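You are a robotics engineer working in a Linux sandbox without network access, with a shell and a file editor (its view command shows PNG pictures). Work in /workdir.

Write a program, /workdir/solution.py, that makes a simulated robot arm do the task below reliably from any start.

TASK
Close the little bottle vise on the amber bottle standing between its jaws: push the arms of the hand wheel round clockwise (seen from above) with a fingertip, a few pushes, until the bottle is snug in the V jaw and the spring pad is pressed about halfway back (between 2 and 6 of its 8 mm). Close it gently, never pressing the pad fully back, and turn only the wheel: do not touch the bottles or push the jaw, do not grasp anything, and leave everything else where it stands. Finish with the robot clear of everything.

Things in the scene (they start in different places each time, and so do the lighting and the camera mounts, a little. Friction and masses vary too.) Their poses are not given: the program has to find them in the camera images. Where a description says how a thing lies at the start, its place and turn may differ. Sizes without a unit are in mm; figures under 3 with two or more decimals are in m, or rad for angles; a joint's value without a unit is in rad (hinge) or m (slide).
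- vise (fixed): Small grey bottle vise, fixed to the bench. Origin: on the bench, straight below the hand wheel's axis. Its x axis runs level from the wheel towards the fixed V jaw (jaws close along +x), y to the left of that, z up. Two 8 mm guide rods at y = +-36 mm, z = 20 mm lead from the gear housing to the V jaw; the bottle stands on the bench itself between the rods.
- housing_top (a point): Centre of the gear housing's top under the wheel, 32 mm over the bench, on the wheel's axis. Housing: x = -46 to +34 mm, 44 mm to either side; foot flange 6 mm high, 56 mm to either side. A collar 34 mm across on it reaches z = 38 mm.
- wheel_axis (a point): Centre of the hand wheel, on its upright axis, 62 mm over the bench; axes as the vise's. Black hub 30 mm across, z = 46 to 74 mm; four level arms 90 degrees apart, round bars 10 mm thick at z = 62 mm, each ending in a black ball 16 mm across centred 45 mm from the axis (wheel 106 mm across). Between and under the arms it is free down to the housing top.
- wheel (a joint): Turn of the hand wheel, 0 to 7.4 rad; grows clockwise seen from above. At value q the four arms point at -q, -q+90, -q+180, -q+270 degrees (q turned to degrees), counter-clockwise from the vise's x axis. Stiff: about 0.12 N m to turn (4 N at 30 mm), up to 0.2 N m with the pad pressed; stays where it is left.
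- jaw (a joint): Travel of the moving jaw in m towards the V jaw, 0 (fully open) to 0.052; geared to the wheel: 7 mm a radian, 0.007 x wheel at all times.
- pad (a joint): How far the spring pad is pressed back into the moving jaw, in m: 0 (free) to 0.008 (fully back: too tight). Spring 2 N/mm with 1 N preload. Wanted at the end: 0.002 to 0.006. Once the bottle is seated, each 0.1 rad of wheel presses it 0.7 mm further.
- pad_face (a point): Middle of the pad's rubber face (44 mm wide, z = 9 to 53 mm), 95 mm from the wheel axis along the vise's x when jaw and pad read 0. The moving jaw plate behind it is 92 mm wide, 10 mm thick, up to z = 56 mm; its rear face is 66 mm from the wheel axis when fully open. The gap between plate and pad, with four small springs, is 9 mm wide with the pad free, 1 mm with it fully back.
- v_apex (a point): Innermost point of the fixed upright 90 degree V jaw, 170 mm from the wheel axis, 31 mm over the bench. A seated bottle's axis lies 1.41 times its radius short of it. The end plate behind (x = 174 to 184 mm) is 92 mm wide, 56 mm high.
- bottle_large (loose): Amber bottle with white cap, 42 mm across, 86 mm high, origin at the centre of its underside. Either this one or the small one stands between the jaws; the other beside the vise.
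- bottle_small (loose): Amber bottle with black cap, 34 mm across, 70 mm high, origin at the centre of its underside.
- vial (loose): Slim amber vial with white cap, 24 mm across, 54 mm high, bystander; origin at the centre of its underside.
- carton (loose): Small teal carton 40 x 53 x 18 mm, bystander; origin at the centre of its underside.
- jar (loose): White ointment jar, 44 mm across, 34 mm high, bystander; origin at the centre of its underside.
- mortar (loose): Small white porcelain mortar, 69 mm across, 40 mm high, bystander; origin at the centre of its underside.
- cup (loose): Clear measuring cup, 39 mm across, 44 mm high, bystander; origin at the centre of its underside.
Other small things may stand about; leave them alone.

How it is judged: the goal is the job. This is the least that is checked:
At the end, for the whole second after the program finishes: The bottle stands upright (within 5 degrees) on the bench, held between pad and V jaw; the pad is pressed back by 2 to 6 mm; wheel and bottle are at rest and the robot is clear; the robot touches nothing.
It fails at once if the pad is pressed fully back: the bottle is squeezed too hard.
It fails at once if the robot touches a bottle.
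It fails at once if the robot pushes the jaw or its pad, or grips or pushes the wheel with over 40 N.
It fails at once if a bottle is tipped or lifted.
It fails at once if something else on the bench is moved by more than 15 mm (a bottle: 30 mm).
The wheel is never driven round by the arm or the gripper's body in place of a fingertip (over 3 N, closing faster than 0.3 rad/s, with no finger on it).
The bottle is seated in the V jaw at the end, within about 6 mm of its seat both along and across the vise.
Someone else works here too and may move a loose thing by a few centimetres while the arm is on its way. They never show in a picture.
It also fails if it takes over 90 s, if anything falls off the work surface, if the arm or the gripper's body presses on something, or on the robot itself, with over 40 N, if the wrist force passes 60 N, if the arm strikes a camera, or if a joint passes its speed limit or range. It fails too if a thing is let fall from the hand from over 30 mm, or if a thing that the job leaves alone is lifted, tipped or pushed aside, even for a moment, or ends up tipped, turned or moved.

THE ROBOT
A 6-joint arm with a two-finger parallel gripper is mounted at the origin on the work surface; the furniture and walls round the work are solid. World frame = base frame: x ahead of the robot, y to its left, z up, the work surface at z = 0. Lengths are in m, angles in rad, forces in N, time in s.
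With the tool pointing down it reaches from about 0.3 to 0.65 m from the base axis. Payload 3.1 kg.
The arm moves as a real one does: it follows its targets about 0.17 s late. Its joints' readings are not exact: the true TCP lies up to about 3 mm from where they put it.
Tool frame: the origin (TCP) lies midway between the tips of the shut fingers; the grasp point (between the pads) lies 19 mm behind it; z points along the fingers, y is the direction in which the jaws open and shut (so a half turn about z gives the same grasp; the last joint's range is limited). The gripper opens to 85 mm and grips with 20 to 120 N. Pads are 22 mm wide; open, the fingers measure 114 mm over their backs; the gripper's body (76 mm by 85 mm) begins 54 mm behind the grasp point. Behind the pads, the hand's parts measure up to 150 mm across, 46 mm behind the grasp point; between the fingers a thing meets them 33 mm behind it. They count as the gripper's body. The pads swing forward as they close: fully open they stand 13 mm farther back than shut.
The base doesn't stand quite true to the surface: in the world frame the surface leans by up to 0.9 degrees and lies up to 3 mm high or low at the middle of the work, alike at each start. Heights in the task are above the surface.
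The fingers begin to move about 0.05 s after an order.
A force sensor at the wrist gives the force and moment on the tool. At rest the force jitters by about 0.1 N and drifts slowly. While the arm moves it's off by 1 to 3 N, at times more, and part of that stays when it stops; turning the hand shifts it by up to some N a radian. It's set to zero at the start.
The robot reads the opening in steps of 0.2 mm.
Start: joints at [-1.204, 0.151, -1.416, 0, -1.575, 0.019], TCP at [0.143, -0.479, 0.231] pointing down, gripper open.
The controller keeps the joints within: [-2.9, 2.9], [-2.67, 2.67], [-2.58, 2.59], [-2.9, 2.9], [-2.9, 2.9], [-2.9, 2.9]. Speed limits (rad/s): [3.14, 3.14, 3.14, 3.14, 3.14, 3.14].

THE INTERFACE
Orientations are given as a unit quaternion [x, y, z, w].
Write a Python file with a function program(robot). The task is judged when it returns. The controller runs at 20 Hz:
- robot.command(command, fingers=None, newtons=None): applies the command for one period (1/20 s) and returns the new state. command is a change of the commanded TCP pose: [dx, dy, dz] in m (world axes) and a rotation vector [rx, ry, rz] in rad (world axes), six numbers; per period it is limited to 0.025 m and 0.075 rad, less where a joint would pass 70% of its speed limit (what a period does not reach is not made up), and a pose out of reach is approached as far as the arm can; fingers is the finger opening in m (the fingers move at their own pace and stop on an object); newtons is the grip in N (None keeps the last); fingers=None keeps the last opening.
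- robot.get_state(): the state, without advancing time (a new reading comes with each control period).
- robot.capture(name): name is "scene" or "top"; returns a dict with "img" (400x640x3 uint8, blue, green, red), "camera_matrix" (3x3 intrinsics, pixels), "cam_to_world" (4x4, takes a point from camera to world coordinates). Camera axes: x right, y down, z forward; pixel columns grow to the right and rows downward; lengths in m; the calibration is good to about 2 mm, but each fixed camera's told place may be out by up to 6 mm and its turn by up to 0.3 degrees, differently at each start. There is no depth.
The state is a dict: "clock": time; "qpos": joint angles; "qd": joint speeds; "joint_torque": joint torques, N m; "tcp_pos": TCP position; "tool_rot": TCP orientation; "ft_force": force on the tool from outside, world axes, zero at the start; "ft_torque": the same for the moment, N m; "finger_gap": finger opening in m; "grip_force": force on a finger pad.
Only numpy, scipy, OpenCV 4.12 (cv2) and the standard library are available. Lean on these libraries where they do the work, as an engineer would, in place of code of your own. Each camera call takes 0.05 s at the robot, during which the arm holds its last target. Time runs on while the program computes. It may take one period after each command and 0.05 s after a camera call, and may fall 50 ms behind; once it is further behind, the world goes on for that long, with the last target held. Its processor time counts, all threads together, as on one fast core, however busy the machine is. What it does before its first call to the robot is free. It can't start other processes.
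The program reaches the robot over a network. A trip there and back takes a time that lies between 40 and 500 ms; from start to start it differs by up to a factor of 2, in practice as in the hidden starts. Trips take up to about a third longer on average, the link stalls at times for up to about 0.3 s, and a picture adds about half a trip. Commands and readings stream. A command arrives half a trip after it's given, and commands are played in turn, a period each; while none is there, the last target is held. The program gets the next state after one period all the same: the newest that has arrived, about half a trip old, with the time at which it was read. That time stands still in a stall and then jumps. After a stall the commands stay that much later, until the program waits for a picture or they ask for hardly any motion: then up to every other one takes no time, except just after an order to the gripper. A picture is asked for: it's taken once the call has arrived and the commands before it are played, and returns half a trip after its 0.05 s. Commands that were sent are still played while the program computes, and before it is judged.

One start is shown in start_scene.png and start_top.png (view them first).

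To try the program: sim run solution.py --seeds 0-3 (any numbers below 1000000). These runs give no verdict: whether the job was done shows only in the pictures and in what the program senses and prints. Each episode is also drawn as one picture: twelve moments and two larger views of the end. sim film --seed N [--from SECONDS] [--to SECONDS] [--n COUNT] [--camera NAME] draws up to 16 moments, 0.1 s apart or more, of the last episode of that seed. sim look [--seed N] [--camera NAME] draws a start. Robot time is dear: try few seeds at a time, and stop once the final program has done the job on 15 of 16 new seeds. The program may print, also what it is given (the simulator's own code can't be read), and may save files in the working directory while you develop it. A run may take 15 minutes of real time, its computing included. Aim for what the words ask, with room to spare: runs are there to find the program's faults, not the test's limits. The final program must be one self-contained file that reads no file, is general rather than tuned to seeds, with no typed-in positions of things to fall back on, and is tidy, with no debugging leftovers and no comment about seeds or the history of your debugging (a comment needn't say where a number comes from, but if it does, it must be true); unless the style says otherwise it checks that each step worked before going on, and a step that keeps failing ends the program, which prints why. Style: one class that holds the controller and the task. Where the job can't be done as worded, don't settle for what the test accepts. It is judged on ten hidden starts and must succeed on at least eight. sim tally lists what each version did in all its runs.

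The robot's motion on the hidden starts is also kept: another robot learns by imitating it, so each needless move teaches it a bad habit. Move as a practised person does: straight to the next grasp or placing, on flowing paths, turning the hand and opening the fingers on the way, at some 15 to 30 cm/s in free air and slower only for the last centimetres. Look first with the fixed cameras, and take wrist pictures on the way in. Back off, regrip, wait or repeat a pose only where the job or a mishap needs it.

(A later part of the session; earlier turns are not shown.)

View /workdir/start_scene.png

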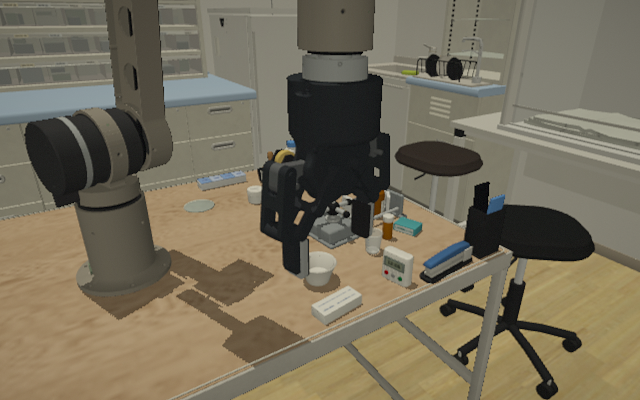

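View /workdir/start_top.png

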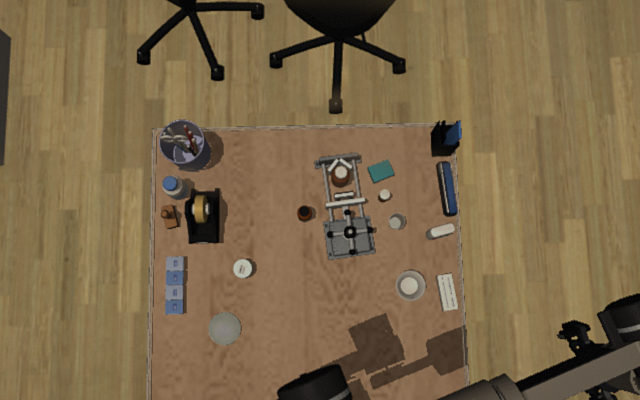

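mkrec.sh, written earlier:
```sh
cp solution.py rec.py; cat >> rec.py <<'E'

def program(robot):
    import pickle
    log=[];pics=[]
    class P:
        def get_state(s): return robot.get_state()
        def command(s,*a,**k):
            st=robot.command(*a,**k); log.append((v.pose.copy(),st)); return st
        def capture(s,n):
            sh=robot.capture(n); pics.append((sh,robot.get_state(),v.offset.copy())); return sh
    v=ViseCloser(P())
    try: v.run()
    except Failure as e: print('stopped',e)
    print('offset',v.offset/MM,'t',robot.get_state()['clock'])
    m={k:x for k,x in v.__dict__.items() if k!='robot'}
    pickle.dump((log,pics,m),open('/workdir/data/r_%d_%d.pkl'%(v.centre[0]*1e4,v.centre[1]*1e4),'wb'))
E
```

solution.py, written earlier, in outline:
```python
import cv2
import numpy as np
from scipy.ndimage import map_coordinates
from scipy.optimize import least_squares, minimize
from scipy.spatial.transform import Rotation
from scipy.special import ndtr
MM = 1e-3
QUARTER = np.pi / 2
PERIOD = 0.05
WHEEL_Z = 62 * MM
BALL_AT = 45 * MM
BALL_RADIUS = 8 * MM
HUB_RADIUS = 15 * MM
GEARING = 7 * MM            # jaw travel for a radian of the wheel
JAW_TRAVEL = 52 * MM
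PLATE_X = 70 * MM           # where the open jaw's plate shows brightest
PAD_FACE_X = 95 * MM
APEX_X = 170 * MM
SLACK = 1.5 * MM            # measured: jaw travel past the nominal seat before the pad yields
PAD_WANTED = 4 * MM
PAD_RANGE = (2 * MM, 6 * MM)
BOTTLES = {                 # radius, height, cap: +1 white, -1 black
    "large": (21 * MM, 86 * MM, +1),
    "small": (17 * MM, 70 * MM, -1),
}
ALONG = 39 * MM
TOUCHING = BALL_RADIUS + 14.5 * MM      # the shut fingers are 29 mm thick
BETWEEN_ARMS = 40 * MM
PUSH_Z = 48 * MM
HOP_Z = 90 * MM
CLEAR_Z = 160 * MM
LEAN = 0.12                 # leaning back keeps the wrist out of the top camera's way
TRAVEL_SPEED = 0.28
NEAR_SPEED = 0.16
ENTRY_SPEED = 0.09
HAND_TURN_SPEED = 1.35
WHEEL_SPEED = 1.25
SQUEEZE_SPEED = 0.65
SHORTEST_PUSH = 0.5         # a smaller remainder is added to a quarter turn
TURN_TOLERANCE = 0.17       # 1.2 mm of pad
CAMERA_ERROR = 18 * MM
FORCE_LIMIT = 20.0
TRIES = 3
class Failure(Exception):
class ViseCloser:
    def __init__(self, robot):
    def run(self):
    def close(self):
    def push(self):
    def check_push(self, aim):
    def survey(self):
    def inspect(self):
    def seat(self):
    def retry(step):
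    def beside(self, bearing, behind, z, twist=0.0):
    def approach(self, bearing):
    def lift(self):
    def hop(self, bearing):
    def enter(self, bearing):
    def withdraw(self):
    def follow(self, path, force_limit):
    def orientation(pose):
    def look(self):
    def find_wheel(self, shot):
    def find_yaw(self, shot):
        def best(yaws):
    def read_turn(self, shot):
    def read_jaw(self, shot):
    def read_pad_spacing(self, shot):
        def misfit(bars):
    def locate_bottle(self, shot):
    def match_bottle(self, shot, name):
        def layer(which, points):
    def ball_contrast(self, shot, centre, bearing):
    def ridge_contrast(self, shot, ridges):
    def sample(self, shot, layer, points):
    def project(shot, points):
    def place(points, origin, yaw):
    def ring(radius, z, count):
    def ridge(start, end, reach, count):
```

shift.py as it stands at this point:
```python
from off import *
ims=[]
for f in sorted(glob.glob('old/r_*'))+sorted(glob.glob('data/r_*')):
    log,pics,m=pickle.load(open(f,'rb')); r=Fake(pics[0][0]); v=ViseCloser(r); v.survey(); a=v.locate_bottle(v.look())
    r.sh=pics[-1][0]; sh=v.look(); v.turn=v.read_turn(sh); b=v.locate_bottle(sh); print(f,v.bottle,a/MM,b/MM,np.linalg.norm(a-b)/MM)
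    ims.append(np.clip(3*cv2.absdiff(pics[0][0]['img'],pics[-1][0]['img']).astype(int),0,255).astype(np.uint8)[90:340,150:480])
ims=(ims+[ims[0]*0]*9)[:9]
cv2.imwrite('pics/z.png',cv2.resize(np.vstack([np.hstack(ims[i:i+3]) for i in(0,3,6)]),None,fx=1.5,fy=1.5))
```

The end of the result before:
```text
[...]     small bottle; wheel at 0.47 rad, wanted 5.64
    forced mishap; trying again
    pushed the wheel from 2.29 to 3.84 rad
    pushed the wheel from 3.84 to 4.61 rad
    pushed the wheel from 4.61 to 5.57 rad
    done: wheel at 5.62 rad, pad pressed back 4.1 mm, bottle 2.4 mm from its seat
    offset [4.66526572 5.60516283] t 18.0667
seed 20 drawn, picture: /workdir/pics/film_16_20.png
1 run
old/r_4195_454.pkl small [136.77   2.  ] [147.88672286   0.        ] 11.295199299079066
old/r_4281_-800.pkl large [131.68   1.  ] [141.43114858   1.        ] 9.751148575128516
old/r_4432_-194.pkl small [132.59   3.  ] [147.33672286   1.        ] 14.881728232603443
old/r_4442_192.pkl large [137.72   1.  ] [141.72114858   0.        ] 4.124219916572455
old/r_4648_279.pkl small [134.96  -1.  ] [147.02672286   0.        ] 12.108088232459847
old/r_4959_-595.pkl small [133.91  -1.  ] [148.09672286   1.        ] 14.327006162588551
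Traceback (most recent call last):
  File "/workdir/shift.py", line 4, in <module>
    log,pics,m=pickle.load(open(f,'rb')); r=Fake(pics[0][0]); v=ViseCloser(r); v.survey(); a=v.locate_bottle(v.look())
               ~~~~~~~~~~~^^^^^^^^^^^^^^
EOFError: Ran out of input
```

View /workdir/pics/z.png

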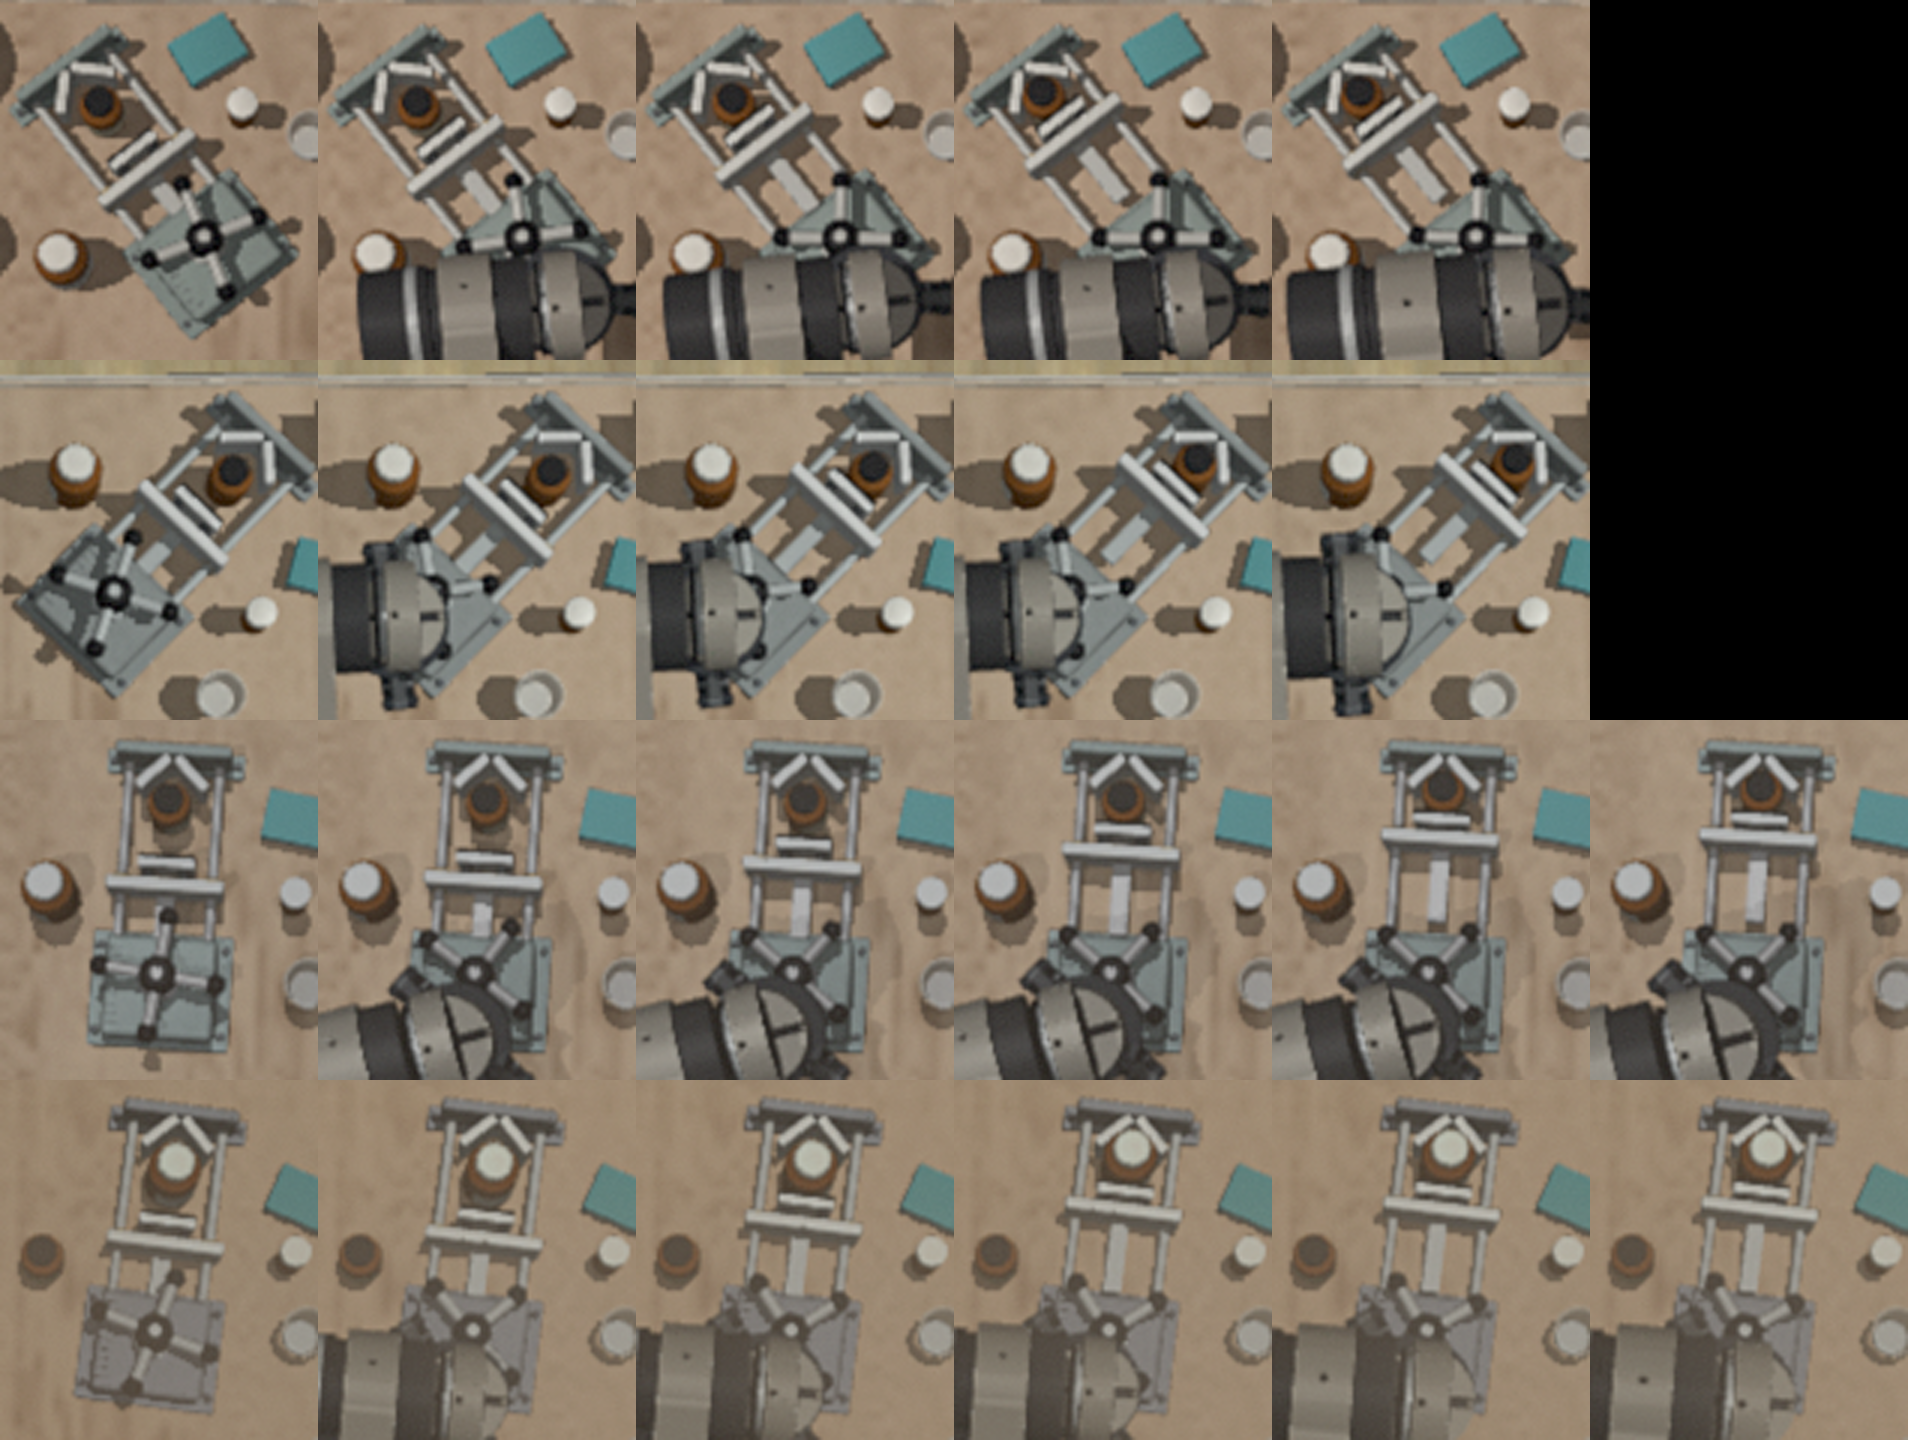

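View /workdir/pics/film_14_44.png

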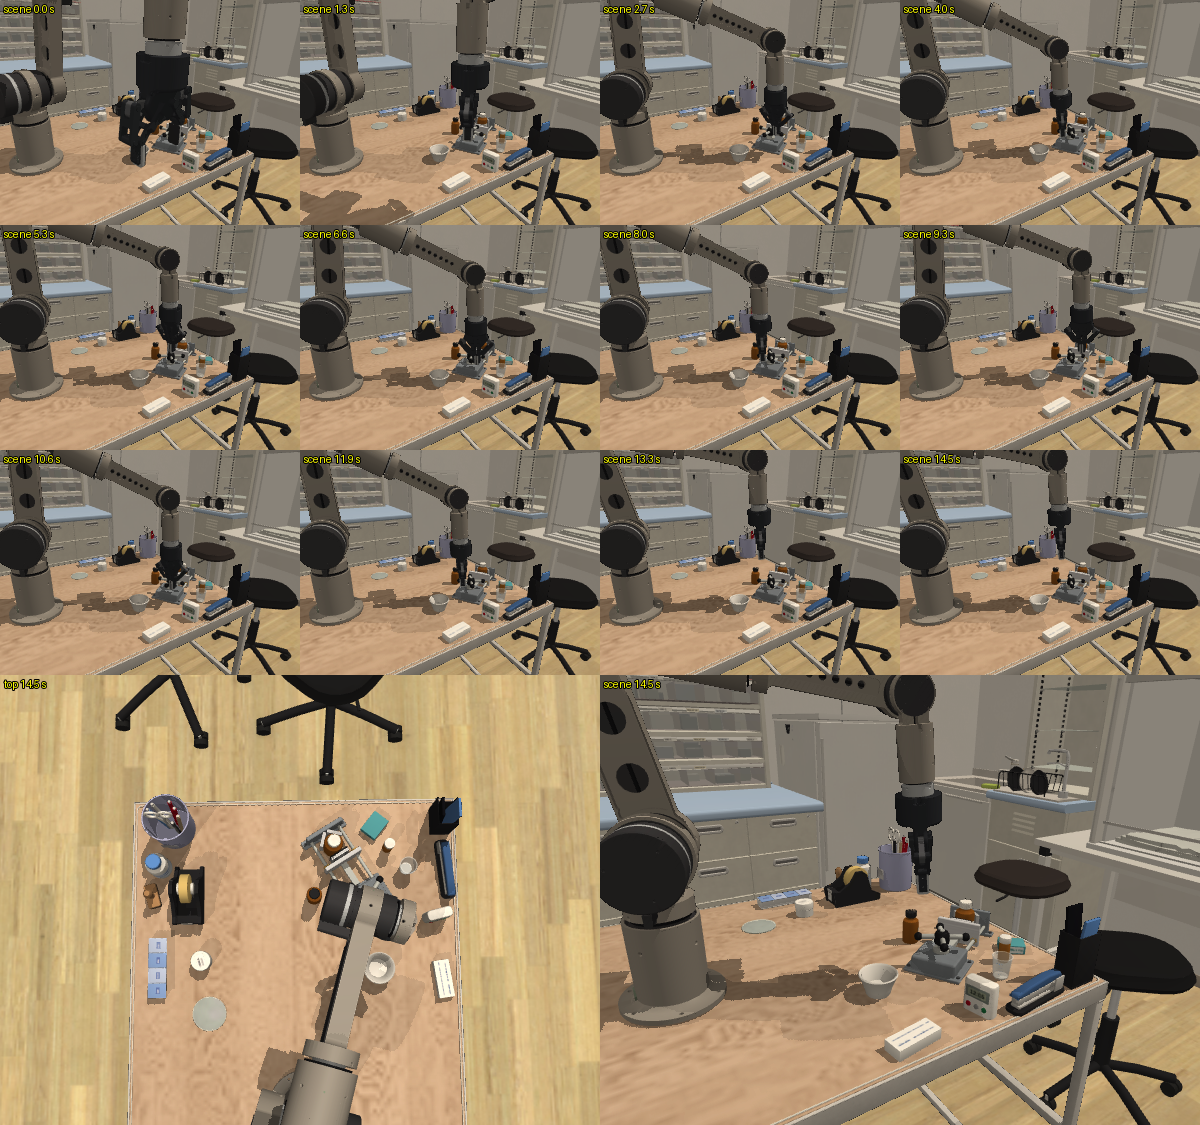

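```bash
cd /workdir; sim run solution.py --seeds 1000-1003; sim run solution.py --seeds 1004-1007
```

```text
seed 1000: ran (12.57 s)
  peaks (forces smoothed over 0.04 s; joint_speed as a share of its limit): {'wrist_N': 5.75, 'joint_speed': 0.52}
  printed:
    large bottle; wheel at 0.62 rad, wanted 4.26
    pushed the wheel from 0.62 to 2.68 rad
    pushed the wheel from 2.68 to 4.23 rad
    done: wheel at 4.28 rad, pad pressed back 4.1 mm, bottle 1.9 mm from its seat
seed 1001: ran (15.6 s, 0.05 s of it while the program computed)
  peaks (forces smoothed over 0.04 s; joint_speed as a share of its limit): {'wrist_N': 6.81, 'joint_speed': 0.52}
  printed:
    large bottle; wheel at 0.09 rad, wanted 4.26
    pushed the wheel from 0.09 to 0.87 rad
    pushed the wheel from 0.87 to 2.60 rad
    pushed the wheel from 2.60 to 4.21 rad
    done: wheel at 4.21 rad, pad pressed back 3.7 mm, bottle 1.2 mm from its seat
seed 1002: ran (19.22 s, 0.06 s of it while the program computed)
  peaks (forces smoothed over 0.04 s; joint_speed as a share of its limit): {'wrist_N': 6.66, 'joint_speed': 0.52}
  printed:
    small bottle; wheel at 0.40 rad, wanted 5.64
    pushed the wheel from 0.40 to 0.74 rad
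    pushed the wheel from 0.74 to 2.45 rad
    pushed the wheel from 2.45 to 4.02 rad
    pushed the wheel from 4.02 to 5.58 rad
    done: wheel at 5.60 rad, pad pressed back 4.7 mm, bottle 2.3 mm from its seat
seed 1003: ran (12.0 s, 0.06 s of it while the program computed)
  peaks (forces smoothed over 0.04 s; joint_speed as a share of its limit): {'wrist_N': 4.76, 'joint_speed': 0.53}
  printed:
    large bottle; wheel at 0.90 rad, wanted 4.26
    pushed the wheel from 0.90 to 2.64 rad
    pushed the wheel from 2.64 to 4.20 rad
    done: wheel at 4.26 rad, pad pressed back 3.6 mm, bottle 1.5 mm from its seat
seed 1000 drawn, picture: /workdir/pics/film_20_1000.png
seed 1001 drawn, picture: /workdir/pics/film_20_1001.png
seed 1002 drawn, picture: /workdir/pics/film_20_1002.png
seed 1003 drawn, picture: /workdir/pics/film_20_1003.png
4 run
seed 1004: ran (16.11 s)
  peaks (forces smoothed over 0.04 s; joint_speed as a share of its limit): {'wrist_N': 8.7, 'joint_speed': 0.52}
  printed:
    small bottle; wheel at 0.73 rad, wanted 5.64
    pushed the wheel from 0.73 to 2.21 rad
    pushed the wheel from 2.21 to 3.99 rad
    pushed the wheel from 3.99 to 5.58 rad
    done: wheel at 5.59 rad, pad pressed back 3.9 mm, bottle 1.6 mm from its seat
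seed 1005: ran (16.35 s)
  peaks (forces smoothed over 0.04 s; joint_speed as a share of its limit): {'wrist_N': 11.64, 'joint_speed': 0.52}
  printed:
    small bottle; wheel at 1.00 rad, wanted 5.64
    pushed the wheel from 1.00 to 2.16 rad
    pushed the wheel from 2.16 to 3.95 rad
    pushed the wheel from 3.95 to 5.55 rad
    done: wheel at 5.58 rad, pad pressed back 3.6 mm, bottle 2.3 mm from its seat
seed 1006: ran (11.97 s, 0.1 s of it while the program computed)
  peaks (forces smoothed over 0.04 s; joint_speed as a share of its limit): {'wrist_N': 5.2, 'joint_speed': 0.53}
  printed:
    large bottle; wheel at 0.96 rad, wanted 4.26
    pushed the wheel from 0.96 to 2.54 rad
    pushed the wheel from 2.54 to 4.21 rad
    done: wheel at 4.26 rad, pad pressed back 3.9 mm, bottle 2.5 mm from its seat
seed 1007: ran (12.29 s, 0.08 s of it while the program computed)
  peaks (forces smoothed over 0.04 s; joint_speed as a share of its limit): {'wrist_N': 7.27, 'joint_speed': 0.53}
  printed:
    large bottle; wheel at 0.70 rad, wanted 4.26
    pushed the wheel from 0.70 to 2.51 rad
    pushed the wheel from 2.51 to 4.19 rad
    done: wheel at 4.26 rad, pad pressed back 3.7 mm, bottle 1.5 mm from its seat
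seed 1004 drawn, picture: /workdir/pics/film_24_1004.png
seed 1005 drawn, picture: /workdir/pics/film_24_1005.png
seed 1006 drawn, picture: /workdir/pics/film_24_1006.png
seed 1007 drawn, picture: /workdir/pics/film_24_1007.png
4 run
```

```bash
cd /workdir; rm -f data/r_*; sh mkrec.sh; sim run rec.py --seeds 1005; python3 - <<'E'
import pickle,glob,numpy as np
from solution import *
np.set_printoptions(precision=1,suppress=True,linewidth=200)
log,pics,m=pickle.load(open(glob.glob('data/r_*')[0],'rb')); print(np.degrees([m['yaw'],m['stop']]),[round(p[1]['clock'],2) for p in pics])
last=-1
for c,s in log:
    if s['clock']<2.6 or s['clock']-last<0.09: continue
    last=s['clock']
    x=Rotation.from_quat(s['tool_rot']).apply([1,0,0]); b=np.arctan2(x[1],x[0])-m['half_turn']
    print('%.2f'%s['clock'],'%.0f'%np.degrees(b),ViseCloser.place(s['tcp_pos']-m['centre'],0,-b)/MM,ViseCloser.place(s['ft_force'],0,-b),'%.1f'%s['grip_force'])
E
sim film --seed 1005 --from 3.0 --to 6.0 --n 16
```

```text
seed 1005: ran (16.47 s, 0.09 s of it while the program computed)
  peaks (forces smoothed over 0.04 s; joint_speed as a share of its limit): {'wrist_N': 10.88, 'joint_speed': 0.52}
  printed:
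    small bottle; wheel at 1.00 rad, wanted 5.64
    pushed the wheel from 1.00 to 2.17 rad
    pushed the wheel from 2.17 to 3.95 rad
    pushed the wheel from 3.95 to 5.56 rad
    done: wheel at 5.59 rad, pad pressed back 3.7 mm, bottle 1.6 mm from its seat
    offset [11.01809428  6.89258658] t 15.0417
seed 1005 drawn, picture: /workdir/pics/film_25_1005.png
1 run
[ -5.  122.3] [0.34, 5.14, 9.41, 13.7, 15.04]
2.60 190 [ 84.  112.2 147.6] [ 0.2  1.5 -0.7] 0.0
2.71 196 [ 74.6  86.  140.4] [ 1.  -0.7  1.5] 0.0
2.83 201 [ 62.9  64.9 129.9] [ 0.6 -0.3 -0.1] 0.0
2.94 204 [ 53.7  52.9 119.1] [ 1.2  1.6 -0.5] 0.0
3.06 206 [ 46.   44.5 105.6] [0.4 0.8 0.1] 0.0
3.16 207 [42.2 40.8 92.1] [-0.8  1.   0.2] 0.0
3.29 208 [40.5 38.2 74. ] [ 0.9  1.3 -0.7] 0.0
3.39 208 [40.6 37.  63.1] [ 0.6  3.  -0.1] 0.0
3.56 208 [40.5 30.8 52.7] [ 0.2  1.7 -1.3] 0.0
3.65 206 [40.4 26.9 50.4] [-1.2  1.3 -1.4] 0.0
3.75 203 [40.2 24.2 49.7] [ 0.3  1.8 -0.7] 0.0
3.86 197 [39.7 23.4 49.6] [ 0.9  4.2 -1.8] 1.5
3.96 191 [39.9 23.9 49.5] [ 1.4  4.7 -1.1] 1.6
4.07 183 [40.3 24.2 49.2] [ 1.6  3.8 -2. ] 2.0
4.19 174 [40.8 24.7 48.8] [ 6.1  5.  -1.3] 2.6
4.30 166 [40.9 25.1 48.5] [ 6.3  6.3 -1. ] 2.8
4.43 157 [41.  24.7 48.2] [ 4.3  5.  -0.9] 2.7
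4.55 148 [40.8 25.  48.1] [ 5.6  7.6 -1.2] 2.8
5.18 122 [42.5 26.8 47.6] [ 5.5  5.7 -0.8] 2.8
5.28 122 [42.5 26.9 47.6] [ 5.6  5.8 -1.2] 2.8
5.43 122 [42.5 26.9 47.5] [ 5.6  6.  -1. ] 2.8
5.53 122 [42.4 26.8 47.6] [ 4.9  5.5 -2. ] 2.6
5.64 123 [42.1 25.7 48.6] [ 0.9  4.6 -4.3] 1.9
5.74 125 [41.4 23.  54.3] [-0.6  0.4 -0.9] 0.2
5.84 130 [42.4 18.6 64.6] [-0.2 -0.6 -0.4] 0.0
5.93 135 [43.  13.9 75. ] [-0.2  0.3 -0.1] 0.0
6.07 144 [40.9  8.5 85.1] [ 0.7  1.  -1.5] 0.0
6.18 151 [35.1  5.7 90. ] [ 0.8 -0.4  0.3] 0.0
6.28 158 [28.6  5.7 91.3] [ 1.6 -0.4  0.7] 0.0
6.39 167 [21.9  8.1 91.6] [-0.3  0.2 -0.8] 0.0
6.48 174 [16.6 11.9 91.8] [-1.3  0.9 -0.2] 0.0
6.58 181 [12.5 18.1 91.8] [ 1.3 -0.3 -1.5] 0.0
6.69 190 [10.1 25.3 91.8] [0.9 1.  1.1] 0.0
6.83 201 [10.9 35.8 91.5] [ 0.2 -0.3  1.4] 0.0
6.97 211 [15.9 43.4 87.7] [ 0.3  1.5 -0.9] 0.0
7.12 222 [23.6 45.2 76.3] [ 0.1  1.1 -0.4] 0.0
7.24 228 [28.1 42.4 65.3] [-0.4 -0.6 -0.6] 0.0
7.34 230 [30.2 38.9 57.9] [-0.7 -0.5 -1.4] 0.0
7.47 230 [31.1 32.7 51.5] [-0.3  0.5 -0.3] 0.0
7.57 228 [30.6 28.5 50.3] [-0.6  1.3  1.4] 0.0
7.68 224 [30.  25.1 49.9] [2.  1.5 0.3] 0.0
7.78 218 [29.4 24.9 50.2] [ 1.   5.2 -2.2] 1.6
7.89 210 [30.  23.2 49.9] [ 1.6  3.6 -2. ] 1.6
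8.03 201 [30.4 21.7 49.7] [ 3.   4.1 -3. ] 1.7
8.14 193 [30.6 20.5 49.7] [ 1.1  5.3 -1.1] 1.6
8.25 185 [30.9 19.4 49.7] [ 3.2  4.2 -1.2] 1.5
8.38 176 [31.5 18.2 49.7] [ 1.   3.5 -1.2] 1.4
8.54 164 [32.6 16.4 49.5] [ 1.   5.1 -1. ] 1.4
8.64 156 [33.8 15.5 49.3] [ 2.1  4.5 -1.8] 1.4
8.73 150 [34.7 15.  49.3] [ 1.5  4.3 -3.2] 1.4
8.82 143 [35.6 14.8 49.3] [-1.   5.9 -2.2] 1.5
9.46 122 [39.3 14.8 49.8] [-1.3  3.4 -0.6] 1.5
9.58 122 [39.3 14.2 50.1] [-0.6  3.2 -1.4] 1.3
9.68 122 [39.3 14.1 50.1] [-0.1  2.9 -1.8] 1.2
9.80 122 [39.2 14.  50.2] [-0.   3.1 -1.6] 1.2
9.90 122 [39.4 13.6 50.6] [-0.7  2.1 -1.2] 0.9
10.00 123 [39.6 13.  53.4] [ 1.1  0.4 -0.4] 0.0
10.15 129 [40.8 11.3 65.5] [ 0.1  0.6 -0.7] 0.0
10.26 136 [40.5  8.2 77.6] [-0.5 -0.6  0.1] 0.0
10.43 149 [32.9  3.7 90.7] [ 1.   0.6 -0.4] 0.0
10.59 161 [21.6  6.8 93.6] [ 0.3  1.2 -1. ] 0.0
10.70 169 [15.4 12.4 93.9] [ 1.6 -0.8  0.6] 0.0
10.80 177 [11.  19.6 94. ] [-0.5  1.3  0.6] 0.0
10.91 186 [ 8.8 28.8 93.9] [ 0.4  0.1 -0.2] 0.0
11.00 193 [ 9.4 36.1 93. ] [-0.  -0.4  1.1] 0.0
11.11 201 [13.1 42.2 88.5] [-1.7  0.5  2. ] 0.0
11.23 210 [18.2 44.3 79.3] [-0.8 -0.   0.2] 0.0
11.34 215 [22.5 42.5 68.9] [ 0.4  1.3 -1.1] 0.0
11.45 218 [24.8 39.1 60.5] [ 0.5  1.7 -0.9] 0.0
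11.56 218 [26.4 33.4 53.8] [ 0.   0.8 -1. ] 0.0
11.69 216 [26.5 26.9 50.9] [-0.5  1.1 -0.3] 0.0
11.79 212 [26.1 23.6 50.6] [-0.6  0.  -1. ] 0.0
11.90 206 [25.8 21.3 50.5] [-0.4  1.1 -0.1] 0.0
12.01 198 [24.6 20.5 51. ] [ 0.   4.5 -0.4] 1.3
12.14 189 [25.5 19.  50.9] [-0.9  3.7 -1.8] 1.6
12.29 178 [27.4 16.7 50.6] [-2.   3.7 -3.2] 1.6
12.41 170 [28.6 15.2 50.4] [-1.   3.5 -4. ] 1.7
12.51 163 [29.7 14.2 50.2] [-2.1  4.5 -4.5] 1.8
12.60 158 [30.6 13.5 50.2] [-2.1  3.4 -3.9] 1.9
12.71 152 [31.5 13.  50.3] [-1.8  4.1 -2.6] 1.9
12.80 148 [32.1 12.6 50.2] [-2.5  3.6 -2.9] 2.0
12.91 144 [32.9 12.3 50.3] [-4.4  3.7 -2.3] 2.1
13.01 140 [33.6 12.3 50.4] [-5.7  4.3 -4.1] 2.4
13.10 137 [34.3 12.5 50.4] [-5.5  4.1 -4.2] 2.8
13.21 133 [34.9 12.5 50.3] [-6.7  3.9 -4.1] 3.1
13.75 122 [36.7 13.  50.2] [-9.4  3.3 -4.6] 3.9
13.87 122 [36.7 13.  50.2] [-9.3  3.2 -4.4] 3.9
13.99 122 [36.7 13.  50.1] [-9.2  3.2 -4.4] 3.9
14.12 122 [36.7 13.  50.2] [-9.4  3.3 -4.3] 3.9
14.22 122 [36.9 13.3 50.6] [-6.5  1.7 -3.7] 2.7
14.35 122 [39.6 15.5 58.9] [ 0.3  0.4 -2.3] 0.0
14.47 122 [40.7 18.8 78.4] [ 0.7  0.5 -1.3] 0.0
14.56 122 [41.8 21.3 99.6] [-0.  -1.5 -1. ] 0.0
picture: /workdir/pics/part_0_1005.png
```

View /workdir/pics/part_0_1005.png

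```bash
cd /workdir; sim run solution.py --seeds 1008-1011; sim run solution.py --seeds 1012-1015; sim tally
```

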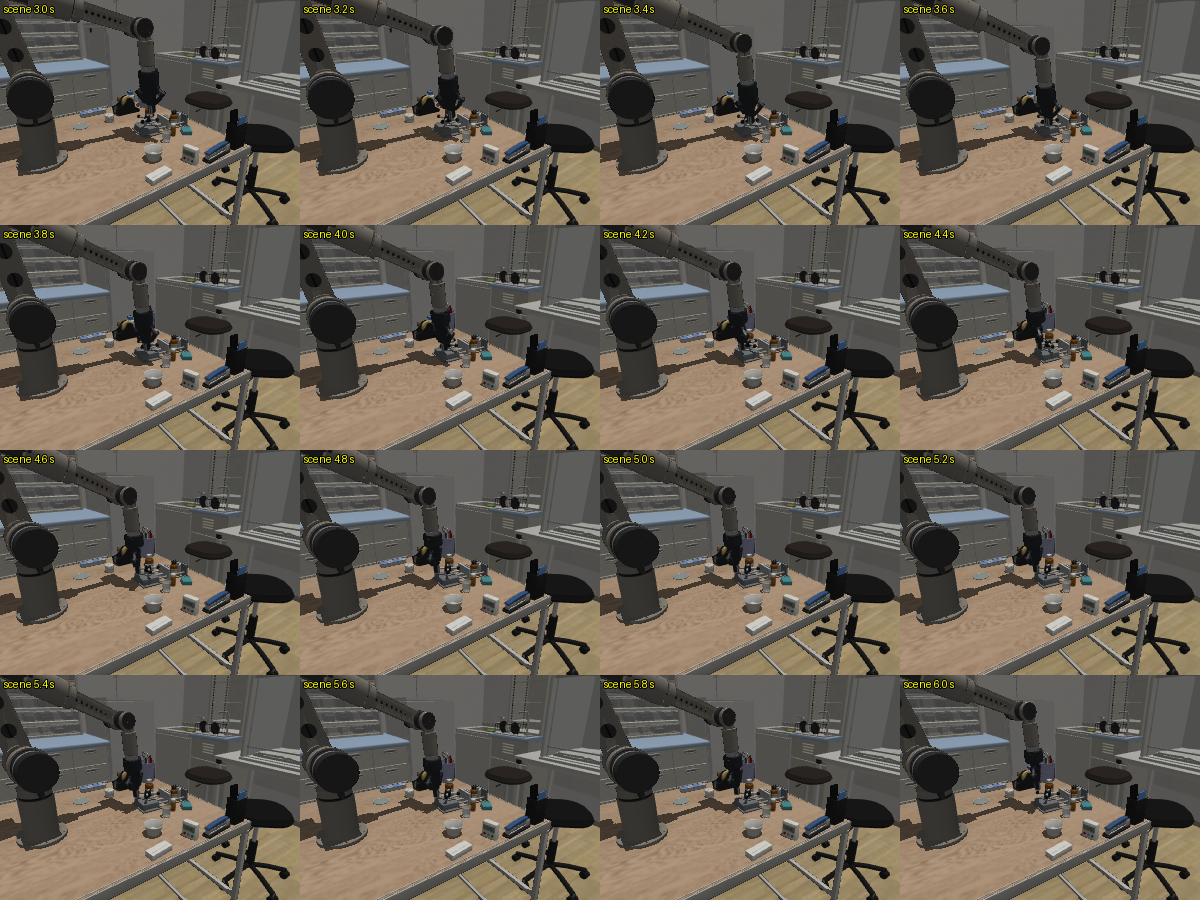

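```text
seed 1008: ran (12.52 s)
  peaks (forces smoothed over 0.04 s; joint_speed as a share of its limit): {'wrist_N': 7.15, 'joint_speed': 0.49}
  printed:
    large bottle; wheel at 1.18 rad, wanted 4.26
    pushed the wheel from 1.18 to 2.57 rad
    pushed the wheel from 2.57 to 4.26 rad
    done: wheel at 4.26 rad, pad pressed back 3.7 mm, bottle 1.1 mm from its seat
seed 1009: ran (12.17 s, 0.1 s of it while the program computed)
  peaks (forces smoothed over 0.04 s; joint_speed as a share of its limit): {'wrist_N': 7.37, 'joint_speed': 0.49}
  printed:
    large bottle; wheel at 0.98 rad, wanted 4.26
    pushed the wheel from 0.98 to 2.49 rad
    pushed the wheel from 2.49 to 4.19 rad
    done: wheel at 4.21 rad, pad pressed back 3.7 mm, bottle 2.2 mm from its seat
seed 1010: ran (12.32 s, 0.06 s of it while the program computed)
  peaks (forces smoothed over 0.04 s; joint_speed as a share of its limit): {'wrist_N': 5.1, 'joint_speed': 0.5}
  printed:
    large bottle; wheel at 1.00 rad, wanted 4.26
    pushed the wheel from 1.00 to 2.50 rad
    pushed the wheel from 2.50 to 4.24 rad
    done: wheel at 4.25 rad, pad pressed back 3.9 mm, bottle 2.5 mm from its seat
seed 1011: ran (14.77 s)
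  peaks (forces smoothed over 0.04 s; joint_speed as a share of its limit): {'wrist_N': 8.32, 'joint_speed': 0.54}
  printed:
    large bottle; wheel at 0.11 rad, wanted 4.26
    pushed the wheel from 0.11 to 1.14 rad
    pushed the wheel from 1.14 to 2.66 rad
    pushed the wheel from 2.66 to 4.18 rad
    done: wheel at 4.27 rad, pad pressed back 3.5 mm, bottle 2.8 mm from its seat
seed 1008 drawn, picture: /workdir/pics/film_29_1008.png
seed 1009 drawn, picture: /workdir/pics/film_29_1009.png
seed 1010 drawn, picture: /workdir/pics/film_29_1010.png
seed 1011 drawn, picture: /workdir/pics/film_29_1011.png
4 run
seed 1012: ran (16.19 s, 0.05 s of it while the program computed)
  peaks (forces smoothed over 0.04 s; joint_speed as a share of its limit): {'wrist_N': 7.06, 'joint_speed': 0.5}
  printed:
    small bottle; wheel at 0.57 rad, wanted 5.64
    pushed the wheel from 0.57 to 2.38 rad
    pushed the wheel from 2.38 to 4.05 rad
    pushed the wheel from 4.05 to 5.60 rad
    done: wheel at 5.61 rad, pad pressed back 3.9 mm, bottle 1.3 mm from its seat
seed 1013: ran (15.43 s, 0.05 s of it while the program computed)
  peaks (forces smoothed over 0.04 s; joint_speed as a share of its limit): {'wrist_N': 5.36, 'joint_speed': 0.49}
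  printed:
    small bottle; wheel at 0.85 rad, wanted 5.64
    pushed the wheel from 0.85 to 2.37 rad
    pushed the wheel from 2.37 to 4.03 rad
    pushed the wheel from 4.03 to 5.62 rad
    done: wheel at 5.64 rad, pad pressed back 4.3 mm, bottle 1.8 mm from its seat
seed 1014: ran (15.04 s, 0.06 s of it while the program computed)
  peaks (forces smoothed over 0.04 s; joint_speed as a share of its limit): {'wrist_N': 4.74, 'joint_speed': 0.53}
  printed:
    large bottle; wheel at 0.61 rad, wanted 4.26
    pushed the wheel from 0.61 to 0.96 rad
    pushed the wheel from 0.96 to 2.66 rad
    pushed the wheel from 2.66 to 4.22 rad
    done: wheel at 4.29 rad, pad pressed back 4.0 mm, bottle 1.7 mm from its seat
seed 1015: ran (15.74 s)
  peaks (forces smoothed over 0.04 s; joint_speed as a share of its limit): {'wrist_N': 5.79, 'joint_speed': 0.53}
  printed:
    large bottle; wheel at 0.04 rad, wanted 4.26
    pushed the wheel from 0.04 to 0.96 rad
    pushed the wheel from 0.96 to 2.64 rad
    pushed the wheel from 2.64 to 4.22 rad
    done: wheel at 4.26 rad, pad pressed back 4.0 mm, bottle 1.1 mm from its seat
seed 1012 drawn, picture: /workdir/pics/film_33_1012.png
seed 1013 drawn, picture: /workdir/pics/film_33_1013.png
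seed 1014 drawn, picture: /workdir/pics/film_33_1014.png
seed 1015 drawn, picture: /workdir/pics/film_33_1015.png
4 run
version 1, grab.py: 2 runs, on seeds 0-1; peak wrist force 0 N, highest fall 0 mm, largest shift of a thing to be left alone 0 mm
version 2, survey.py: 2 runs, on seeds 0-1; peak wrist force 11 N, highest fall 0 mm, largest shift of a thing to be left alone 12 mm
version 3, survey.py: 2 runs, on seeds 0-1; peak wrist force 9 N, highest fall 0 mm, largest shift of a thing to be left alone 14 mm
version 4, rec.py: 4 runs, on seeds 42,50,65,71; peak wrist force 9 N, highest fall 0 mm, largest shift of a thing to be left alone 13 mm
version 5, step.py: 2 runs, on seeds 0-1; peak wrist force 8 N, highest fall 0 mm, largest shift of a thing to be left alone 14 mm
version 6, step.py: 1 runs, on seeds 20; peak wrist force 0 N, highest fall 0 mm, largest shift of a thing to be left alone 0 mm
version 7, rec.py: 3 runs, on seeds 21,44,1005; peak wrist force 11 N, highest fall 0 mm, largest shift of a thing to be left alone 10 mm
version 8, step.py: 1 runs, on seeds 20; peak wrist force 8 N, highest fall 0 mm, largest shift of a thing to be left alone 16 mm
version 9, solution.py as it stands: 16 runs, on seeds 1000-1015; peak wrist force 12 N, highest fall 0 mm, largest shift of a thing to be left alone 15 mm
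```

```bash
cd /workdir; python3 -c "
import cv2,glob,numpy as np
ims=[]
for s in range(1000,1016):
    a=cv2.imread(sorted(glob.glob('pics/film_*_%d.png'%s))[0]); ims.append(np.hstack([a[790:980,210:420],a[830:1020,800:1060]]))
cv2.imwrite('pics/z.png',np.vstack([np.hstack(ims[i:i+4]) for i in range(0,16,4)]))
"; sed -n 1,275p solution.py
```

View /workdir/pics/z.png

```text
"""Close the bottle vise by pushing its hand wheel round with the shut fingertips.

One picture from the top camera gives the vise, the wheel's turn and which bottle
stands in the jaws, and so the turn at which the pad is pressed halfway back.
Every push ends at the same place behind the wheel. A picture taken there checks
the push and shows how far the camera and the arm disagree, so that the last push,
which alone loads the pad, stops where it should. The pad's gap, measured in the
picture, has the last word on whether the vise is closed.
"""
import cv2
import numpy as np
from scipy.ndimage import map_coordinates
from scipy.optimize import least_squares, minimize
from scipy.spatial.transform import Rotation
from scipy.special import ndtr

MM = 1e-3
QUARTER = np.pi / 2
PERIOD = 0.05

# The vise, in its own frame.
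WHEEL_Z = 62 * MM
BALL_AT = 45 * MM
BALL_RADIUS = 8 * MM
HUB_RADIUS = 15 * MM
GEARING = 7 * MM            # jaw travel for a radian of the wheel
JAW_TRAVEL = 52 * MM
PLATE_X = 70 * MM           # where the open jaw's plate shows brightest
PAD_FACE_X = 95 * MM
APEX_X = 170 * MM
SLACK = 1.5 * MM            # measured: jaw travel past the nominal seat before the pad yields
PAD_WANTED = 4 * MM
PAD_RANGE = (2 * MM, 6 * MM)
BOTTLES = {                 # radius, height, cap: +1 white, -1 black
    "large": (21 * MM, 86 * MM, +1),
    "small": (17 * MM, 70 * MM, -1),
}

# The fingertip, placed along a wheel arm and behind it.
ALONG = 39 * MM
TOUCHING = BALL_RADIUS + 14.5 * MM      # the shut fingers are 29 mm thick
BETWEEN_ARMS = 40 * MM
PUSH_Z = 48 * MM
HOP_Z = 90 * MM
CLEAR_Z = 160 * MM
LEAN = 0.12                 # leaning back keeps the wrist out of the top camera's way

# Speeds (m/s, rad/s) and limits.
TRAVEL_SPEED = 0.28
NEAR_SPEED = 0.16
ENTRY_SPEED = 0.09
HAND_TURN_SPEED = 1.35
WHEEL_SPEED = 1.25
SQUEEZE_SPEED = 0.65
SHORTEST_PUSH = 0.5         # a smaller remainder is added to a quarter turn
TURN_TOLERANCE = 0.17       # 1.2 mm of pad
CAMERA_ERROR = 18 * MM
FORCE_LIMIT = 20.0
TRIES = 3


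class Failure(Exception):
    """A step did not work."""


class ViseCloser:
    def __init__(self, robot):
        self.robot = robot
        state = robot.get_state()
        tool_x = Rotation.from_quat(state["tool_rot"]).apply([1, 0, 0])
        # Commanded pose: x, y, z, heading, lean.
        self.pose = np.r_[state["tcp_pos"], np.arctan2(tool_x[1], tool_x[0]), 0.0]
        self.centre = self.yaw = None       # the vise, as the camera has it
        self.offset = np.zeros(2)           # from there to where the arm finds it
        self.turn = self.goal = None        # the wheel joint, now and wanted
        self.bottle = None
        self.off_centre = None              # of the bottle, across the vise
        self.free_spacing = None            # from jaw plate to pad, with the pad free
        self.stop = None                    # bearing of the pushed arm when a push ends
        self.half_turn = None               # hand heading less that of the pushed arm
        self.arm = None                     # bearing of the arm the fingertip is on

    # ---------------------------------------------------------------- the task

    def run(self):
        self.retry(self.survey)
        print(f"{self.bottle} bottle; wheel at {self.turn:.2f} rad, wanted {self.goal:.2f}")
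        try:
            self.close()
        finally:
            self.withdraw()
        self.retry(self.inspect)

    def close(self):
        """Push until the wheel is at its goal."""
        mishaps = 0
        while self.goal - self.turn > TURN_TOLERANCE:
            try:
                self.push()
            except Failure as why:
                mishaps += 1
                if mishaps == TRIES:
                    raise
                print(f"{why}; trying again")
                self.withdraw()
                self.turn = self.retry(lambda: self.read_turn(self.look()))

    def push(self):
        """Bring the next arm round to the stop and check that it got there."""
        before = self.turn
        later = QUARTER * max(0, np.floor((self.goal - before - SHORTEST_PUSH) / QUARTER))
        aim = self.goal - later
        start = self.stop + aim - before
        if self.off_centre > 5 * MM:
            # The bottle will meet one side of the V early: look before the pad could bottom.
            safe = self.goal - (self.off_centre - 2 * MM) / GEARING
            aim = min(aim, max(safe, before + TURN_TOLERANCE))

        if self.arm is None:
            path = self.approach(start) + self.enter(start)
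        elif start - self.arm > QUARTER / 2:
            path = self.lift() + self.hop(start) + self.enter(start)
        else:
            path = []
        for turn in np.linspace(before, aim, 24):
            squeezing = GEARING * (self.goal - turn) < PAD_WANTED
            speed = BALL_AT * (SQUEEZE_SPEED if squeezing else WHEEL_SPEED)
            path.append((self.beside(start + before - turn, TOUCHING, PUSH_Z), speed))
        self.arm = start + before - aim
        self.follow(path, FORCE_LIMIT)

        self.retry(lambda: self.check_push(aim))
        print(f"pushed the wheel from {before:.2f} to {self.turn:.2f} rad")
        if self.turn - before < (aim - before) / 4:
            raise Failure("the wheel hardly turned")

    def check_push(self, aim):
        """Read wheel, bottle and pad, and correct the plan by what they show."""
        shot = self.look()
        tip = self.robot.get_state()["tcp_pos"][:2]
        self.turn = self.read_turn(shot)
        self.off_centre = abs(self.locate_bottle(shot)[1])

        ball = self.place([BALL_AT, 0, 0], self.centre, self.arm + aim - self.turn)[:2]
        behind = np.array([-np.sin(self.arm), np.cos(self.arm)])
        error = (tip - ball) @ behind - TOUCHING
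        if abs(error) > CAMERA_ERROR:
            raise Failure("the wheel did not follow the fingertip")
        self.offset = error * behind

        pad = self.free_spacing - self.read_pad_spacing(shot)
        if pad > 1.5 * MM:
            goal = self.turn + (PAD_WANTED - pad) / GEARING
            self.stop -= goal - self.goal
            self.goal = goal

    def survey(self):
        """Find the vise and the bottle, and plan where the pushes end."""
        shot = self.look()
        self.centre = self.find_wheel(shot)
        self.yaw = self.find_yaw(shot)
        self.turn = self.read_turn(shot)
        scores = {name: self.match_bottle(shot, name)[0] for name in BOTTLES}
        self.bottle = max(scores, key=scores.get)
        if scores[self.bottle] - min(scores.values()) < 0.4:
            raise Failure("cannot tell which bottle stands in the jaws")
        self.off_centre = abs(self.locate_bottle(shot)[1])
        radius = BOTTLES[self.bottle][0]
        self.goal = (self.seat() - radius - PAD_FACE_X + SLACK + PAD_WANTED) / GEARING
        self.free_spacing = self.read_pad_spacing(shot)
        # The pushes run behind the wheel, on the side away from the jaws.
        self.stop = self.yaw + QUARTER + (-self.goal) % QUARTER
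        # Of the two equal hand headings, take the one that leaves the last joint mid-range.
        from_base = np.arctan2(self.centre[1], self.centre[0])
        mid_push = self.stop + (QUARTER + SHORTEST_PUSH) / 2
        self.half_turn = np.pi * np.round((from_base - mid_push) / np.pi)

    def inspect(self):
        """Confirm the result with the hand out of the way."""
        shot = self.look()
        self.turn = self.read_turn(shot)
        pad = self.free_spacing - self.read_pad_spacing(shot)
        off_seat = np.linalg.norm(self.locate_bottle(shot) - [self.seat(), 0])
        report = (f"wheel at {self.turn:.2f} rad, pad pressed back {pad / MM:.1f} mm, "
                  f"bottle {off_seat / MM:.1f} mm from its seat")
        if not PAD_RANGE[0] < pad < PAD_RANGE[1] or off_seat > 6 * MM:
            raise Failure(report)
        print("done:", report)

    def seat(self):
        """The seated bottle's axis, along the vise."""
        return APEX_X - np.sqrt(2) * BOTTLES[self.bottle][0]

    @staticmethod
    def retry(step):
        for _ in range(TRIES - 1):
            try:
                return step()
            except Failure:
                pass
        return step()

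    # ------------------------------------------------------------------ motion

    def beside(self, bearing, behind, z, twist=0.0):
        """Pose with the fingers' back facing the wheel arm at this bearing."""
        tip = self.place([ALONG, behind, z], self.centre, bearing)
        return np.r_[tip[:2] + self.offset, z, bearing + self.half_turn + twist, LEAN]

    def approach(self, bearing):
        """Straight to the gap behind an arm, curving down at the end."""
        above = self.beside(bearing, BETWEEN_ARMS, HOP_Z + 10 * MM)
        way = self.pose - above
        near = above + way * 40 * MM / max(np.linalg.norm(way[:2]), 80 * MM)
        near[2] = HOP_Z + 45 * MM
        return [(near, TRAVEL_SPEED), (above, NEAR_SPEED)]

    def lift(self):
        """Off the arm just pushed and up out of the wheel."""
        return [(self.beside(self.arm, TOUCHING + 8 * MM, WHEEL_Z, 0.1), NEAR_SPEED),
                (self.beside(self.arm, TOUCHING + 10 * MM, HOP_Z, 0.35), NEAR_SPEED)]

    def hop(self, bearing):
        """Back over the next arm."""
        return [(self.beside(bearing, BETWEEN_ARMS, HOP_Z, -0.3), NEAR_SPEED)]

    def enter(self, bearing):
        """Down between the arms, curving towards the one to push."""
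        return [(self.beside(bearing, BETWEEN_ARMS, WHEEL_Z), NEAR_SPEED),
                (self.beside(bearing, BETWEEN_ARMS - 5 * MM, PUSH_Z), ENTRY_SPEED)]

    def withdraw(self):
        """Ease off the wheel and rise clear of it."""
        if self.arm is None:
            return
        bearing = self.pose[3] - self.half_turn
        eased = self.pose.copy()
        eased[:3] += self.place([0, 8 * MM, 14 * MM], 0, bearing)
        clear = eased.copy()
        clear[0] -= LEAN * (CLEAR_Z - eased[2])
        clear[2] = CLEAR_Z
        self.arm = None
        self.follow([(eased, NEAR_SPEED), (clear, TRAVEL_SPEED)], np.inf)

    def follow(self, path, force_limit):
        """Run through (pose, speed) pairs with rounded corners and shut fingers."""
        poses = np.array([self.pose] + [pose for pose, _ in path])
        steps = np.diff(poses, axis=0)
        durations = np.maximum(np.linalg.norm(steps[:, :3], axis=1) / [v for _, v in path],
                               np.linalg.norm(steps[:, 3:], axis=1) / HAND_TURN_SPEED)
        knots = np.r_[0, np.cumsum(durations)]
        window = np.hanning(10)[1:-1]
        times = PERIOD * np.arange(2 - len(window), knots[-1] / PERIOD + len(window))
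        smooth = [np.convolve(np.interp(times, knots, axis), window / window.sum(), "valid")
                  for axis in poses.T]
        for pose in np.transpose(smooth):
            swing = self.orientation(pose) * self.orientation(self.pose).inv()
            state = self.robot.command(np.r_[pose[:3] - self.pose[:3], swing.as_rotvec()],
                                       fingers=0.0, newtons=30)
            self.pose = pose
            if np.linalg.norm(state["ft_force"]) > force_limit:
                raise Failure("the hand met more force than the wheel takes")

    @staticmethod
    def orientation(pose):
        return Rotation.from_euler("xzy", [np.pi, pose[3], -pose[4]])

    # ------------------------------------------------------------------ vision

    def look(self):
        """A top picture, with log-brightness layers in which shadows keep their contrast."""
        shot = dict(self.robot.capture("top"))
        image = shot["img"].astype(np.float32)
        # Smudges on the lens veil parts of the picture; the darkest spots near by tell how much.
        haze = cv2.blur(image, (61, 61)) + 1
```

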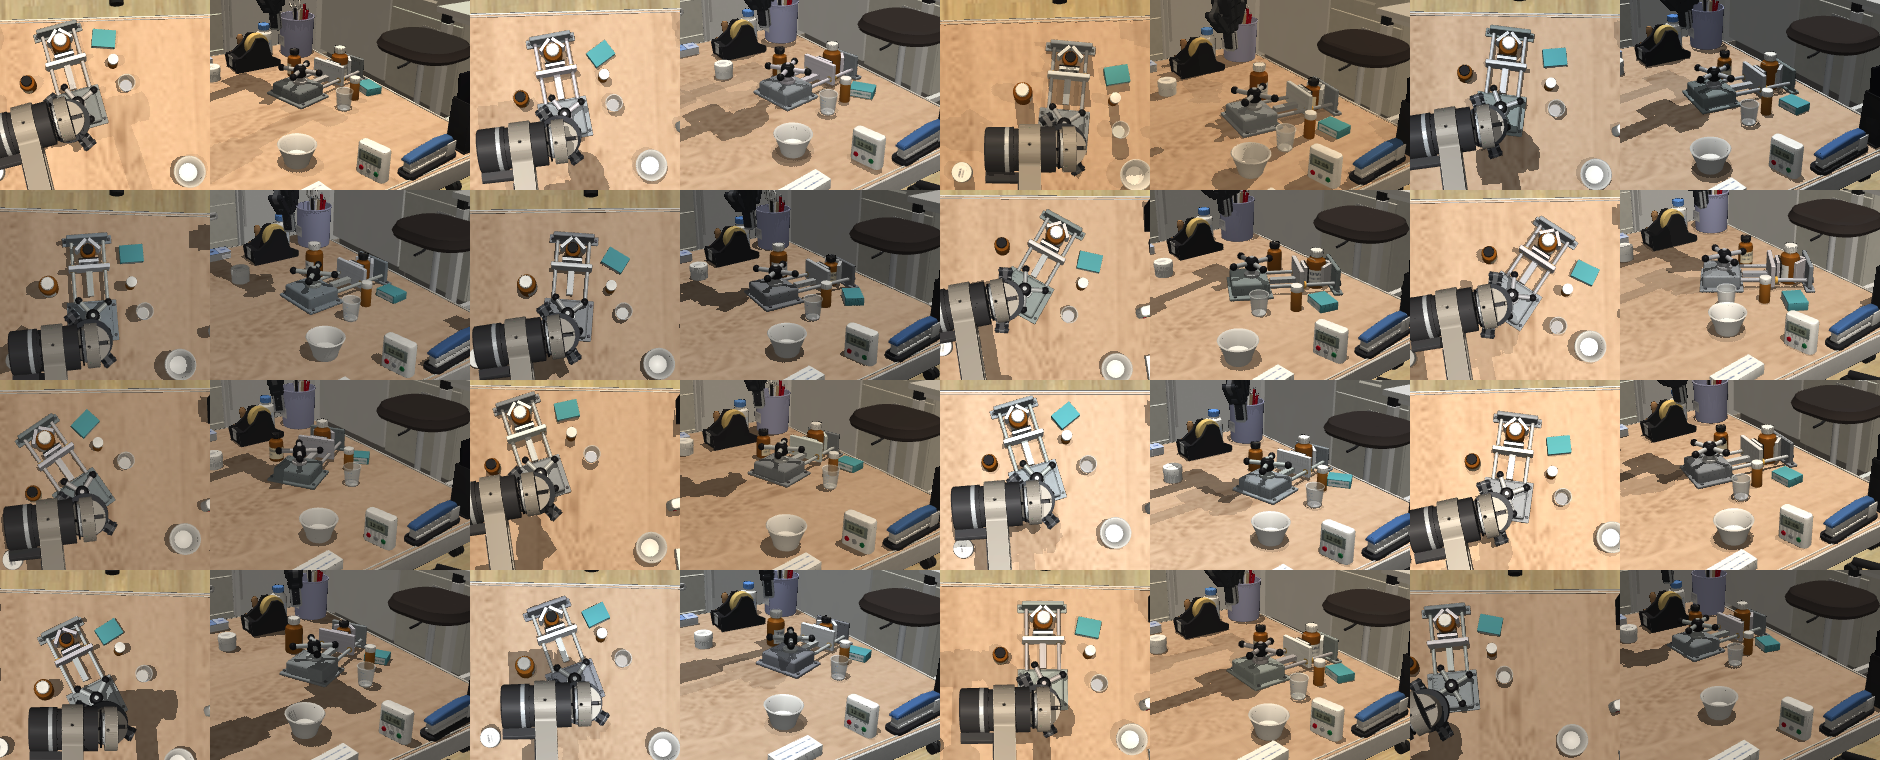

